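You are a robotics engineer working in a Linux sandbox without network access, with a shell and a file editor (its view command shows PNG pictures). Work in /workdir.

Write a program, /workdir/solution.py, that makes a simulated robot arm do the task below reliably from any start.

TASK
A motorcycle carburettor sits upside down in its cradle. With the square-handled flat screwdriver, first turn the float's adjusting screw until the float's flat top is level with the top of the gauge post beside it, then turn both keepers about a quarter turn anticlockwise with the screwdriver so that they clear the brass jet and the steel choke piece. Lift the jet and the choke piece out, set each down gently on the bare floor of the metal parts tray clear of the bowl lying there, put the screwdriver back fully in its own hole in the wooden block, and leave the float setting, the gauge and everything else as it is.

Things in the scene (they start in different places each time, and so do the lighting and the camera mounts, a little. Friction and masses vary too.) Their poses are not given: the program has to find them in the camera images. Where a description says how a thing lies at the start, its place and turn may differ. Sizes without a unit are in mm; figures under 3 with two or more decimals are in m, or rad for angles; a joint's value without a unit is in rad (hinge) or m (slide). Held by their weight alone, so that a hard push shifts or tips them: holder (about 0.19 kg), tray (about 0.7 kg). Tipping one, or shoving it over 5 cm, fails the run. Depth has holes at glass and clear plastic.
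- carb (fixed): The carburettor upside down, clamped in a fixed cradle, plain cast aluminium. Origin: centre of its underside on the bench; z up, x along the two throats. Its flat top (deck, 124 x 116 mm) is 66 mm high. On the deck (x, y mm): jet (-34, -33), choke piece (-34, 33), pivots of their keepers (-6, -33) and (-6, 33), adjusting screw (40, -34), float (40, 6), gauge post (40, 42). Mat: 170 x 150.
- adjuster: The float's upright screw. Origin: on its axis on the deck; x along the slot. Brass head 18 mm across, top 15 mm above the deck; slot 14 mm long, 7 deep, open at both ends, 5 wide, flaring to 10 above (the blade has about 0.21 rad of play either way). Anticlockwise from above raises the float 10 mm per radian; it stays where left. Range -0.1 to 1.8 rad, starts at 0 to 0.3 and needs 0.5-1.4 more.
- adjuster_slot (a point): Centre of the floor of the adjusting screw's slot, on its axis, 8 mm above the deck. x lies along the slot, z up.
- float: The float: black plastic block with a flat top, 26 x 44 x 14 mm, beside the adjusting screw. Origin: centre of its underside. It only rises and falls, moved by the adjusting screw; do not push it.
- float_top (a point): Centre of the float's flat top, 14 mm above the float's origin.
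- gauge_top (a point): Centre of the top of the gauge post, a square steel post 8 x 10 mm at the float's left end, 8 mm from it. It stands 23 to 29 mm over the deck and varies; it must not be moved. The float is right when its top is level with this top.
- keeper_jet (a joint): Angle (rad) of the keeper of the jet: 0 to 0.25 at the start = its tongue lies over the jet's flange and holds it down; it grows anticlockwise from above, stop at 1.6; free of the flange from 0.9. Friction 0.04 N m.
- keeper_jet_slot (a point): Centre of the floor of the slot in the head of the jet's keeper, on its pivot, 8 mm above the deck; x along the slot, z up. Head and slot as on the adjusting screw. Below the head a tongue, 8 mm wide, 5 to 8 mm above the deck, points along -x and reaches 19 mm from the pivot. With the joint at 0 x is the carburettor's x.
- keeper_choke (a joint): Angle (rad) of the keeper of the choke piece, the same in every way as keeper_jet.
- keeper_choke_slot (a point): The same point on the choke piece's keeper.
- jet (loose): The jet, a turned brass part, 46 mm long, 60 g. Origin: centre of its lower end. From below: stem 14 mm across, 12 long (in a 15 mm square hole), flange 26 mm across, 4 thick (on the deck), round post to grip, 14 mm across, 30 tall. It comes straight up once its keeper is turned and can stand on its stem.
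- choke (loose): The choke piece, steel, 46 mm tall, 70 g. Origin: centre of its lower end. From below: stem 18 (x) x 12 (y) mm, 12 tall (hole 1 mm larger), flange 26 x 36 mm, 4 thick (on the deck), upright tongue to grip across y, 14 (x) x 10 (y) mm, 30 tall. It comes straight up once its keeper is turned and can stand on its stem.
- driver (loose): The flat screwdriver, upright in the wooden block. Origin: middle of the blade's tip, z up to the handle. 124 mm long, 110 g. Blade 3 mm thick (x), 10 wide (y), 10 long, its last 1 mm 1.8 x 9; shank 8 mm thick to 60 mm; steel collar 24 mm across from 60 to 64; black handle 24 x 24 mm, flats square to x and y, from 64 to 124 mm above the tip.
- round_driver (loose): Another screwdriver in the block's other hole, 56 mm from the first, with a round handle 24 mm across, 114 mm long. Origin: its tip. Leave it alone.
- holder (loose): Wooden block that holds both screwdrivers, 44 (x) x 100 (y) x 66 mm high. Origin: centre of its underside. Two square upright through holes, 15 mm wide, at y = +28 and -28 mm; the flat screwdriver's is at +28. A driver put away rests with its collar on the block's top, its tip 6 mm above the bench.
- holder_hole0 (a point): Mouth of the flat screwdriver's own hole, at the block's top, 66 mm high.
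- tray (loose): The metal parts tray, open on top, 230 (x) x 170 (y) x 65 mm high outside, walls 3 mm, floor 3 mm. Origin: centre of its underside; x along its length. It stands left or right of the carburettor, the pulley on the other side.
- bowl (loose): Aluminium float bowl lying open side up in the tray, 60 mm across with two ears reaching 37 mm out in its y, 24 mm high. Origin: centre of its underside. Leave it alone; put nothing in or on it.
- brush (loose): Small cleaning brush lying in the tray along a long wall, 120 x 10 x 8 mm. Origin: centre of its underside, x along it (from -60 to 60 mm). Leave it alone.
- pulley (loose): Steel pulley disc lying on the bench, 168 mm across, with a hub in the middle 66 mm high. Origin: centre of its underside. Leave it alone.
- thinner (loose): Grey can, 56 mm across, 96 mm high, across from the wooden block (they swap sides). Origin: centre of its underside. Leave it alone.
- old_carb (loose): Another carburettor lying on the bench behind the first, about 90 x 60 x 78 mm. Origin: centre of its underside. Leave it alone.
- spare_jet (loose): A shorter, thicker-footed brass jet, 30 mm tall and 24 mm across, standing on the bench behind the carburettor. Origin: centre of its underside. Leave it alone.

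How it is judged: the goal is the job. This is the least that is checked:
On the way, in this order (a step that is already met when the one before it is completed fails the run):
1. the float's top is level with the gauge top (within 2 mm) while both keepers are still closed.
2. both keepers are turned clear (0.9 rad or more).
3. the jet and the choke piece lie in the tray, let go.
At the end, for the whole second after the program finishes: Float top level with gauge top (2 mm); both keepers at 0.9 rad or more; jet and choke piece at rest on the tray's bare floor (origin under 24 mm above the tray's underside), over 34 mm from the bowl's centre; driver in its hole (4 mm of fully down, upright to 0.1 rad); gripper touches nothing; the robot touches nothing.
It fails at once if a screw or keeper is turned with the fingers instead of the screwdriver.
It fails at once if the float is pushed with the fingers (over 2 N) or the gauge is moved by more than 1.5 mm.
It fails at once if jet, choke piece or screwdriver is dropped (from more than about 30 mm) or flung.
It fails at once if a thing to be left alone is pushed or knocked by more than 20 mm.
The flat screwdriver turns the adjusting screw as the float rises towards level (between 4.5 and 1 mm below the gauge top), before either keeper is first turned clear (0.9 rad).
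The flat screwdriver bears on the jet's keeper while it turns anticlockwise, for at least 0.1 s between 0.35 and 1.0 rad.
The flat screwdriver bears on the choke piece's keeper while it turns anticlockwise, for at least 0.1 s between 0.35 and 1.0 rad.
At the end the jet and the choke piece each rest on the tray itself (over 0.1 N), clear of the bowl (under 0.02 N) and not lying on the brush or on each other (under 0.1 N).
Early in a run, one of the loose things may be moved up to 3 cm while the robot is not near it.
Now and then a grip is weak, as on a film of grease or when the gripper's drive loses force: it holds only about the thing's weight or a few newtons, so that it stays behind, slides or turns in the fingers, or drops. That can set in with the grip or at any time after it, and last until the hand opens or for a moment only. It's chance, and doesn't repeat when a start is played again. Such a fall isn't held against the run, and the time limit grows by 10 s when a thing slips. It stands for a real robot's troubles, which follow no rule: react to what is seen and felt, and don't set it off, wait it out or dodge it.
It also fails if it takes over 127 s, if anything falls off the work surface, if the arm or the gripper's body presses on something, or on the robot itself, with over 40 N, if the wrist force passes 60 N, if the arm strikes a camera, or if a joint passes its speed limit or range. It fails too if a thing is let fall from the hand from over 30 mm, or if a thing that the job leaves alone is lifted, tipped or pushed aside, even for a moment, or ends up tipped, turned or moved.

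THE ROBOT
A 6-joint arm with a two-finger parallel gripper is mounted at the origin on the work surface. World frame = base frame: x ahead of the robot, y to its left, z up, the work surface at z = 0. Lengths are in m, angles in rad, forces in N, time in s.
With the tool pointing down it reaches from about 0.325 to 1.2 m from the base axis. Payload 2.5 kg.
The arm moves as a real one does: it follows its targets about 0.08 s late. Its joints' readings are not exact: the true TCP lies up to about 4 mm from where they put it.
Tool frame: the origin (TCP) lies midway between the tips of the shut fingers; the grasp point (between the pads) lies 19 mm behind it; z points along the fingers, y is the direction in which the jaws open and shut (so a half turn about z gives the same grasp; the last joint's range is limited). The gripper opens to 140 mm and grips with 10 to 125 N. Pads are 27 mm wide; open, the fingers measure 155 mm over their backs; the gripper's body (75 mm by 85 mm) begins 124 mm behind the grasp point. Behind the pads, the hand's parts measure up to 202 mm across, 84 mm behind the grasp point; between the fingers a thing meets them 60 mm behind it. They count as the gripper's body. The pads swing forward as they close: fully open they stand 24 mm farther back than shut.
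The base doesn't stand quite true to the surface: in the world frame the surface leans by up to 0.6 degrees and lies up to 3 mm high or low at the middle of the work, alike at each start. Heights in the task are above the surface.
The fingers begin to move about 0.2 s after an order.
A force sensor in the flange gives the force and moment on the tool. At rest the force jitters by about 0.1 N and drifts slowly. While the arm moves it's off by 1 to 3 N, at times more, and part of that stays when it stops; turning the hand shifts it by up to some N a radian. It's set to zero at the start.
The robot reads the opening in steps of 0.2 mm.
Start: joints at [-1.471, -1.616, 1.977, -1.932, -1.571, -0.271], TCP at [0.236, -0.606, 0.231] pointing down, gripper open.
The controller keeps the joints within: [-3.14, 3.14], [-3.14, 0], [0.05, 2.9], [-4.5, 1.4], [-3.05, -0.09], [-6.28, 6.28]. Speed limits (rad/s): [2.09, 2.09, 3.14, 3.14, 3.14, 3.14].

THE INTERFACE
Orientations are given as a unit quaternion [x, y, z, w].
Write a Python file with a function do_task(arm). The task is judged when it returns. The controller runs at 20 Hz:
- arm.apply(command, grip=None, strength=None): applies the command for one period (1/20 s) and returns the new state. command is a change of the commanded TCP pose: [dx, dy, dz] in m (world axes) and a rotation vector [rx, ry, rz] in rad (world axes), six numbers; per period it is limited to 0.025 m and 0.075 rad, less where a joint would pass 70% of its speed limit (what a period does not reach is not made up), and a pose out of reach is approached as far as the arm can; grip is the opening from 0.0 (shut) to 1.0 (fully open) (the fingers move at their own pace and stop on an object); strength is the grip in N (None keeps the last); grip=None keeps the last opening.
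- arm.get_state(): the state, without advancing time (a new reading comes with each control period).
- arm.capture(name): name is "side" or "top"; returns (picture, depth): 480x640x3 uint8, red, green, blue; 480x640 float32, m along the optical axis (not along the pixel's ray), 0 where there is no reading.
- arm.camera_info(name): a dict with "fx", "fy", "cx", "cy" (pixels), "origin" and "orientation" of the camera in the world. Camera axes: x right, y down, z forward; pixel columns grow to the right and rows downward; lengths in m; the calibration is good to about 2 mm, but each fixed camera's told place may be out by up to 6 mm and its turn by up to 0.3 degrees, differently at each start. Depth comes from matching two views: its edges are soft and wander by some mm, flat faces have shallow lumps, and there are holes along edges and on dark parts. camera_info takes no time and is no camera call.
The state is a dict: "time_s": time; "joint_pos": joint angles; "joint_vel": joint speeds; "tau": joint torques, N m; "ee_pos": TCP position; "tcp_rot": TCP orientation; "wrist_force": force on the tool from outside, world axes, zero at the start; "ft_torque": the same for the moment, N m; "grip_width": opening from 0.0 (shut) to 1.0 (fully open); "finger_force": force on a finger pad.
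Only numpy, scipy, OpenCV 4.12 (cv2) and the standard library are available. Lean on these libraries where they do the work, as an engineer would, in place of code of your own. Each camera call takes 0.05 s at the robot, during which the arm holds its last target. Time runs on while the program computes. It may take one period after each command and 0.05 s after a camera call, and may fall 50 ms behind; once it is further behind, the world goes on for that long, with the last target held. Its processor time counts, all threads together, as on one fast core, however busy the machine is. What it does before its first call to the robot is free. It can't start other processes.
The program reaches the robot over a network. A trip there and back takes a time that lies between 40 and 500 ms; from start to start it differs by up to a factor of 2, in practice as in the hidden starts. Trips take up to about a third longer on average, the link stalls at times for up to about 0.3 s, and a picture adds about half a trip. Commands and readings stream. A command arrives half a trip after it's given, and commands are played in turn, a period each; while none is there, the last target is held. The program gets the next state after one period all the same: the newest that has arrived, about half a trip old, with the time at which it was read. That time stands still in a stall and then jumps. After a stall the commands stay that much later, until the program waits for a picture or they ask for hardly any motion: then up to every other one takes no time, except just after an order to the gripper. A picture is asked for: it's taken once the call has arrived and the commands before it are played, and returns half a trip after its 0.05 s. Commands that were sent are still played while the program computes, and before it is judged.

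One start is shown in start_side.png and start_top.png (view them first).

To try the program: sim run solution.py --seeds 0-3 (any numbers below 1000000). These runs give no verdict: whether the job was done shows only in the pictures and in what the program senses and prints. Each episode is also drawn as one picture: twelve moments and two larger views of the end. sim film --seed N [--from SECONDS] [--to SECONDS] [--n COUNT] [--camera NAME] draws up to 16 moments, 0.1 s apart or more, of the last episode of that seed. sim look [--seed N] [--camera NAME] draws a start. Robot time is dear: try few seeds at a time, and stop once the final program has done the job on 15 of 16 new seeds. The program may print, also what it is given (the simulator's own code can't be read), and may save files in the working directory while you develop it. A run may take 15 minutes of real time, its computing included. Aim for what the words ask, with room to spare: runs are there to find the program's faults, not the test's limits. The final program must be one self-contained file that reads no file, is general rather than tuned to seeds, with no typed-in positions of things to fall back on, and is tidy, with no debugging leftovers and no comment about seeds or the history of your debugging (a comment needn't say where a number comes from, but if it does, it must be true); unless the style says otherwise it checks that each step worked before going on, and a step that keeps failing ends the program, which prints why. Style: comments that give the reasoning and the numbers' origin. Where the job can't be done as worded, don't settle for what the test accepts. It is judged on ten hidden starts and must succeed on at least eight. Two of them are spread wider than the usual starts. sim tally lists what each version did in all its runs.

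View /workdir/start_side.png

View /workdir/start_top.png

```bash
cd /workdir; ls -la; sim --help; sim run --help; sim look --help; sim film --help; nproc; python3 -c "import matplotlib; print(matplotlib.__version__)"; python3 --version
```

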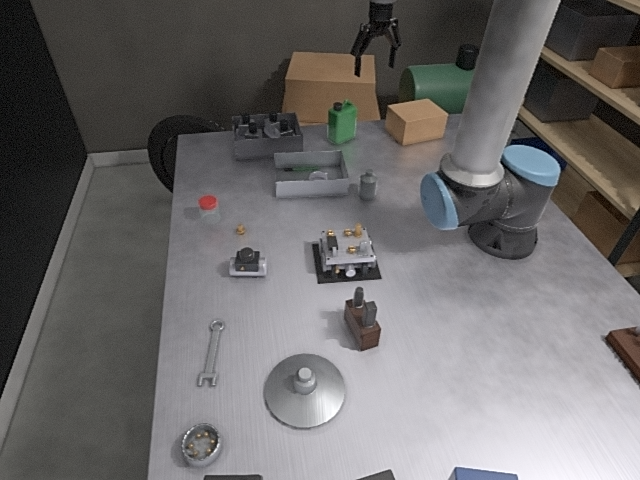

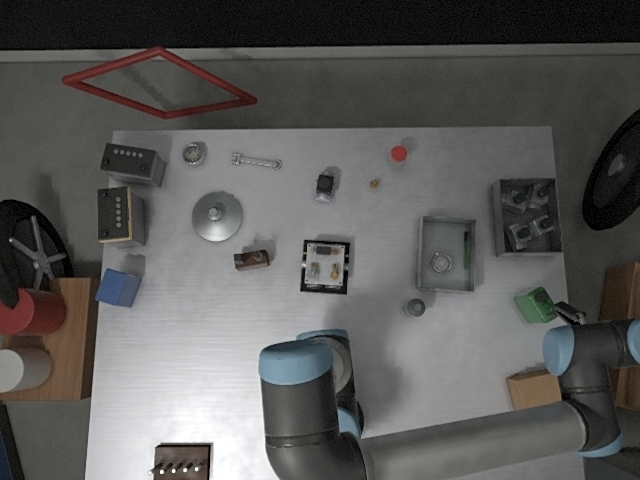

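```text
total 832
drwxr-xr-x  3 agent agent   4096 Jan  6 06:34 .
drwxr-xr-x 23 root  root    4096 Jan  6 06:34 ..
drwxr-xr-x  2 agent agent   4096 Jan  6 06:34 pics
-rw-r--r--  1 agent agent 437546 Jan  1  1970 start_side.png
-rw-r--r--  1 agent agent 399146 Jan  1  1970 start_top.png
usage: sim [-h] {run,look,film,tally} ...

positional arguments:
  {run,look,film,tally}

options:
  -h, --help            show this help message and exit
usage: sim run [-h] [--seeds SEEDS] [--film] program

positional arguments:
  program

options:
  -h, --help     show this help message and exit
  --seeds SEEDS
  --film
usage: sim look [-h] [--seed SEED] [--camera CAMERA]

options:
  -h, --help       show this help message and exit
  --seed SEED
  --camera CAMERA
usage: sim film [-h] [--seed SEED] [--from START] [--to STOP] [--n N]
                [--camera CAMERA]

options:
  -h, --help       show this help message and exit
  --seed SEED
  --from START
  --to STOP
  --n N
  --camera CAMERA
4
Python 3.13.15
Traceback (most recent call last):
  File "<string>", line 1, in <module>
    import matplotlib; print(matplotlib.__version__)
    ^^^^^^^^^^^^^^^^^
ModuleNotFoundError: No module named 'matplotlib'
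```

```bash
cd /workdir; mkdir -p data; cat > cap.py <<'E'
import numpy as np, pickle, time, os
def do_task(arm):
    d={'s':arm.get_state()}
    for n in ('side','top'):
        d[n+'_i']=arm.camera_info(n)
        d[n]=[arm.capture(n) for _ in range(4)]
        print(n,d[n+'_i'], arm.get_state()['time_s'])
    print(d['s'])
    k=len(os.listdir('/workdir/data'))
    pickle.dump(d,open('/workdir/data/c%.5f.pk'%d['top_i']['origin'][0],'wb'))
    print('c%.5f'%d['top_i']['origin'][0])
E
time sim run cap.py --seeds 0-3; ls data pics; sim tally
```

```text
seed 0: ran (5.87 s)
  peaks (forces smoothed over 0.04 s; joint_speed as a share of its limit): {'wrist_N': 0.04, 'joint_speed': 0.0}
  printed:
    side {'fx': 448.8433247118422, 'fy': 448.8433247118422, 'cx': 319.7829777187987, 'cy': 233.57546483073656, 'origin': array([0.72910206, 0.82551493, 0.84512843]), 'orientation': array([ 0.07955085,  0.90936498, -0.40569216, -0.04626947])} 2.1083
    top {'fx': 504.1814303424691, 'fy': 504.1814303424691, 'cx': 324.6561215024257, 'cy': 237.15860182170977, 'origin': array([ 0.24577787, -0.01310612,  1.61021674]), 'orientation': array([-0.69582527,  0.7110996 , -0.0696886 ,  0.07285644])} 4.4083
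    {'time_s': 0.0, 'joint_pos': array([-1.47101013, -1.61630546,  1.97741926, -1.93189597, -1.57079976,
           -0.27102638]), 'joint_vel': array([ 0.00144805, -0.00056463, -0.00170516, -0.00163823, -0.00109471,
           -0.00017673]), 'tau': array([-7.38816427e-02, -3.99247397e+01, -4.48253251e+01, -4.27783459e+00,
            6.87657228e-03,  1.48871618e-03]), 'ee_pos': array([ 0.23552365, -0.60583083,  0.23120395]), 'tcp_rot': array([ 8.25340200e-01, -5.64635771e-01, -5.87129857e-06, -4.30824977e-06]), 'wrist_force': array([0., 0., 0.]), 'ft_torque': array([-9.11527829e-05, -1.28254878e-03,  7.75827093e-04]), 'finger_force': 0.0, 'grip_width': 0.9992357142857141}
    c0.24578
seed 1: ran (5.77 s)
  peaks (forces smoothed over 0.04 s; joint_speed as a share of its limit): {'wrist_N': 0.04, 'joint_speed': 0.0}
  printed:
    side {'fx': 448.8433247118422, 'fy': 448.8433247118422, 'cx': 319.7829777187987, 'cy': 233.57546483073656, 'origin': array([0.72870499, 0.83977941, 0.85961155]), 'orientation': array([ 0.10139139,  0.90865755, -0.40327734, -0.03779733])} 2.0417
    top {'fx': 504.1814303424691, 'fy': 504.1814303424691, 'cx': 324.6561215024257, 'cy': 237.15860182170977, 'origin': array([ 0.22832475, -0.00262766,  1.63136688]), 'orientation': array([-0.69025118,  0.71610223, -0.06965963,  0.07680131])} 4.3
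    {'time_s': 0.0, 'joint_pos': array([-1.47099783, -1.61629418,  1.9774021 , -1.93190822, -1.57079628,
           -0.27099383]), 'joint_vel': array([-0.00024044,  0.00062564, -0.00134503, -0.00072364,  0.00360386,
            0.00195377]), 'tau': array([-7.30358472e-02, -3.99298543e+01, -4.48233947e+01, -4.27725537e+00,
            1.11865577e-02,  3.56068374e-03]), 'ee_pos': array([ 0.23553381, -0.60584236,  0.23120958]), 'tcp_rot': array([ 8.25334486e-01, -5.64644123e-01,  1.29616300e-06,  1.50682946e-06]), 'wrist_force': array([0., 0., 0.]), 'ft_torque': array([0.01486547, 0.00990974, 0.00560147]), 'finger_force': 0.0, 'grip_width': 0.9992357142857141}
    c0.22832
seed 2: ran (5.32 s)
  peaks (forces smoothed over 0.04 s; joint_speed as a share of its limit): {'wrist_N': 0.04, 'joint_speed': 0.0}
  printed:
    side {'fx': 448.8433247118422, 'fy': 448.8433247118422, 'cx': 319.7829777187987, 'cy': 233.57546483073656, 'origin': array([0.72503301, 0.8436136 , 0.88139479]), 'orientation': array([ 0.0758198 ,  0.91256244, -0.40019447, -0.03640787])} 1.85
    top {'fx': 504.1814303424691, 'fy': 504.1814303424691, 'cx': 324.6561215024257, 'cy': 237.15860182170977, 'origin': array([0.23976752, 0.01430388, 1.63672315]), 'orientation': array([-0.67608979,  0.72961594, -0.07473896,  0.07054972])} 3.875
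    {'time_s': 0.0, 'joint_pos': array([-1.47098127, -1.61629376,  1.97741001, -1.93189712, -1.57080967,
           -0.27098396]), 'joint_vel': array([-0.00054493, -0.00089884,  0.00229275,  0.00025896,  0.00242074,
           -0.00197213]), 'tau': array([-7.38676312e-02, -3.99332923e+01, -4.48254775e+01, -4.27791235e+00,
            7.23047990e-03, -2.88093163e-03]), 'ee_pos': array([ 0.2355382 , -0.60583056,  0.23120281]), 'tcp_rot': array([ 8.25336375e-01, -5.64641362e-01, -1.00818842e-05, -1.61539579e-06]), 'wrist_force': array([0., 0., 0.]), 'ft_torque': array([-0.0002282 ,  0.00215963,  0.00162856]), 'finger_force': 0.0, 'grip_width': 0.9992357142857141}
    c0.23977
seed 3: ran (4.23 s)
  peaks (forces smoothed over 0.04 s; joint_speed as a share of its limit): {'wrist_N': 0.04, 'joint_speed': 0.0}
  printed:
    side {'fx': 448.8433247118422, 'fy': 448.8433247118422, 'cx': 319.7829777187987, 'cy': 233.57546483073656, 'origin': array([0.70865044, 0.84936582, 0.8459816 ]), 'orientation': array([ 0.08019145,  0.90367355, -0.41853805, -0.04206373])} 1.3667
    top {'fx': 504.1814303424691, 'fy': 504.1814303424691, 'cx': 324.6561215024257, 'cy': 237.15860182170977, 'origin': array([ 0.25279939, -0.00249819,  1.63752591]), 'orientation': array([ 0.71200557, -0.69623675,  0.06115719, -0.06754445])} 2.8333
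    {'time_s': 0.0, 'joint_pos': array([-1.4709932 , -1.61629597,  1.97739772, -1.93189852, -1.57077973,
           -0.27100032]), 'joint_vel': array([-0.00094704,  0.00141519,  0.00100725,  0.00074501,  0.00045887,
           -0.00139873]), 'tau': array([-7.71320575e-02, -3.99390685e+01, -4.48263562e+01, -4.27353659e+00,
            9.07099250e-03, -6.30735252e-04]), 'ee_pos': array([ 0.23554244, -0.60583956,  0.2312124 ]), 'tcp_rot': array([ 8.25337623e-01, -5.64639538e-01,  6.49198674e-06, -5.17700344e-06]), 'wrist_force': array([0., 0., 0.]), 'ft_torque': array([-0.01170276,  0.00183297,  0.00892131]), 'finger_force': 0.0, 'grip_width': 0.9992357142857141}
    c0.25280
4 run
data:
c0.22832.pk
c0.23977.pk
c0.24578.pk
c0.25280.pk

pics:
version 1, cap.py: 4 runs, on seeds 0-3; peak wrist force 0 N, highest fall 0 mm, largest shift of a thing to be left alone 0 mm
The program as it stands hasn't run.

real	0m11.341s
user	0m0.043s
sys	0m0.000s
```

```bash
cd /workdir; cat > v.py <<'E'
import numpy as np, pickle, cv2, glob
from scipy.spatial.transform import Rotation as R
def load(f): return pickle.load(open(f,'rb'))
def cloud(info,dep):
    v,u=np.mgrid[:480,:640]
    p=np.stack([(u-info['cx'])/info['fx']*dep,(v-info['cy'])/info['fy']*dep,dep],-1)
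    return p@R.from_quat(info['orientation']).as_matrix().T+info['origin']
def proj(info,P):
    p=(np.asarray(P)-info['origin'])@R.from_quat(info['orientation']).as_matrix()
    return np.stack([p[...,0]/p[...,2]*info['fx']+info['cx'],p[...,1]/p[...,2]*info['fy']+info['cy']],-1)
if __name__=='__main__':
  rows=[]
  for f in sorted(glob.glob('data/c*.pk')):
    d=load(f); row=[]
    for n in ('top','side'):
        im,dep=d[n][0]
        P=cloud(d[n+'_i'],dep)
        h=cv2.applyColorMap(np.clip((P[...,2]+.01)/.14*255,0,255).astype(np.uint8),cv2.COLORMAP_TURBO); h[dep==0]=0
        sl=np.s_[130:360,150:520] if n=='top' else np.s_[120:440,180:460]
        s=2 if n=='top' else 460/320
        row+=[cv2.resize(x[sl],None,fx=s,fy=s,interpolation=cv2.INTER_NEAREST) for x in (im[...,::-1],h)]
    rows.append(np.hstack(row))
  cv2.imwrite('o.png',np.vstack(rows))
E
python3 v.py
```

View /workdir/o.png

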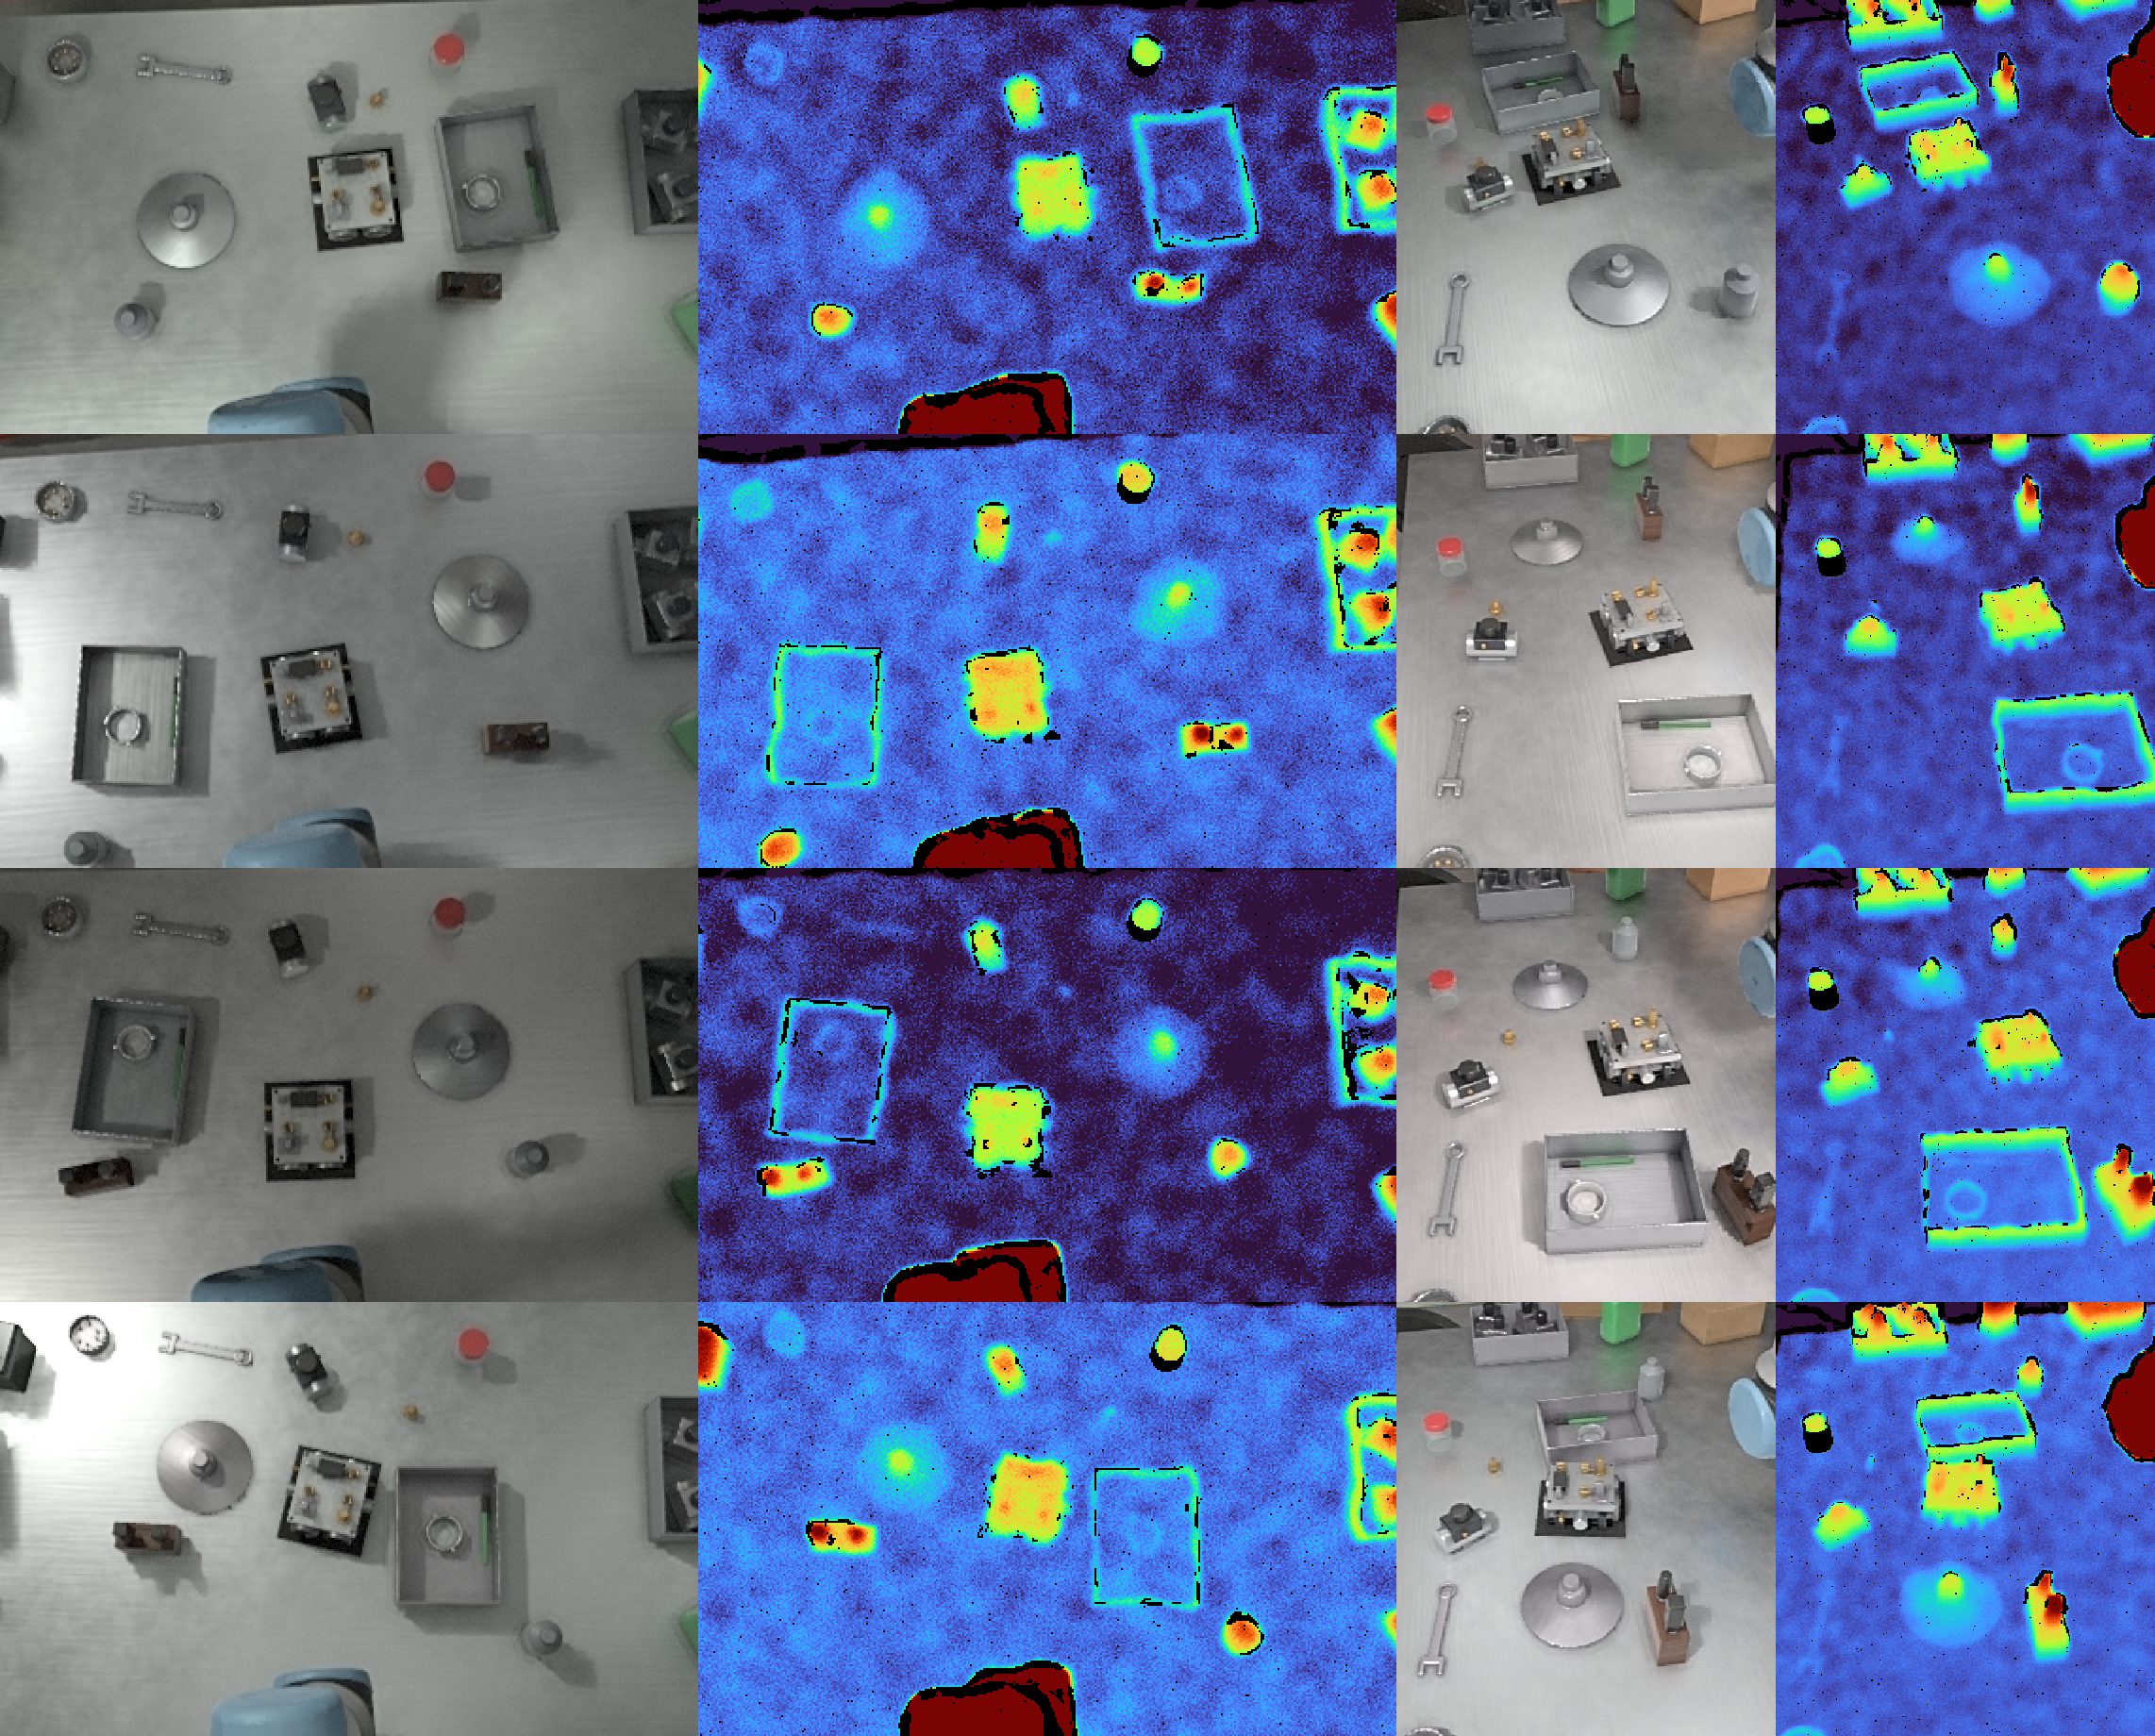

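```bash
cd /workdir; cat > v2.py <<'E'
from v import *
fs=['data/c0.24578.pk','data/c0.22832.pk','data/c0.23977.pk','data/c0.25280.pk']
from scipy import ndimage as ni
rows=[]
for f in fs:
    d=load(f)
    P=cloud(d['top_i'],d['top'][0][1])
    m=(P[...,2]>.045)&(P[...,2]<.15)&(P[...,0]>.35)&(P[...,0]<.9)&(abs(P[...,1])<.5)
    l,n=ni.label(ni.binary_closing(m,iterations=2)); 
    cs=[(np.sum(l==i),np.median(P[(l==i)&m],0),P[(l==i)&m][:,2].max()) for i in range(1,n+1) if np.sum(l==i)>100]
    c=max(cs,key=lambda c:c[0])[1]; h=max(cs,key=lambda c:c[2])[1]
    print(c,h)
    row=[]
    for p in (c,h):
      for n in ('top','side'):
        im=np.mean([x[0] for x in d[n]],0)
        if f==fs[0]: print(n,np.std([x[0] for x in d[n]],0).mean(), np.median(np.std([x[1] for x in d[n]],0)))
        u,v=proj(d[n+'_i'],p).astype(int); r=32 if n=='top' else 40
        im=np.pad(im,((50,50),(50,50),(0,0)));u+=50;v+=50
        cr=im[v-r:v+r,u-r:u+r,::-1]; cr=(cr/cr.max())**.7*255
        row.append(cv2.resize(cr,(500,500),interpolation=cv2.INTER_CUBIC))
    rows.append(np.hstack(row))
cv2.imwrite('o.png',np.clip(np.vstack(rows),0,255).astype(np.uint8))
E
python3 v2.py; sim look --seed 0; sim look --seed 0 --camera foo
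```

View /workdir/o.png

```text
[0.47541995 0.0303732  0.06329549] [0.39211553 0.37645623 0.07040998]
top 1.7891176817719634 0.00468968
side 1.7446893218697375 0.0030703687
top 1.7891176817719634 0.00468968
side 1.7446893218697375 0.0030703687
[ 0.56986632 -0.03317437  0.06475129] [ 0.40600666 -0.21842051  0.06703493]
[0.47219786 0.0347347  0.0751957 ] [ 0.37244977 -0.29325039  0.07891448]
[0.55212591 0.016327   0.07392359] [0.47591047 0.32109083 0.08189171]
picture: /workdir/pics/look_1.png
refused: cameras: side, top
```

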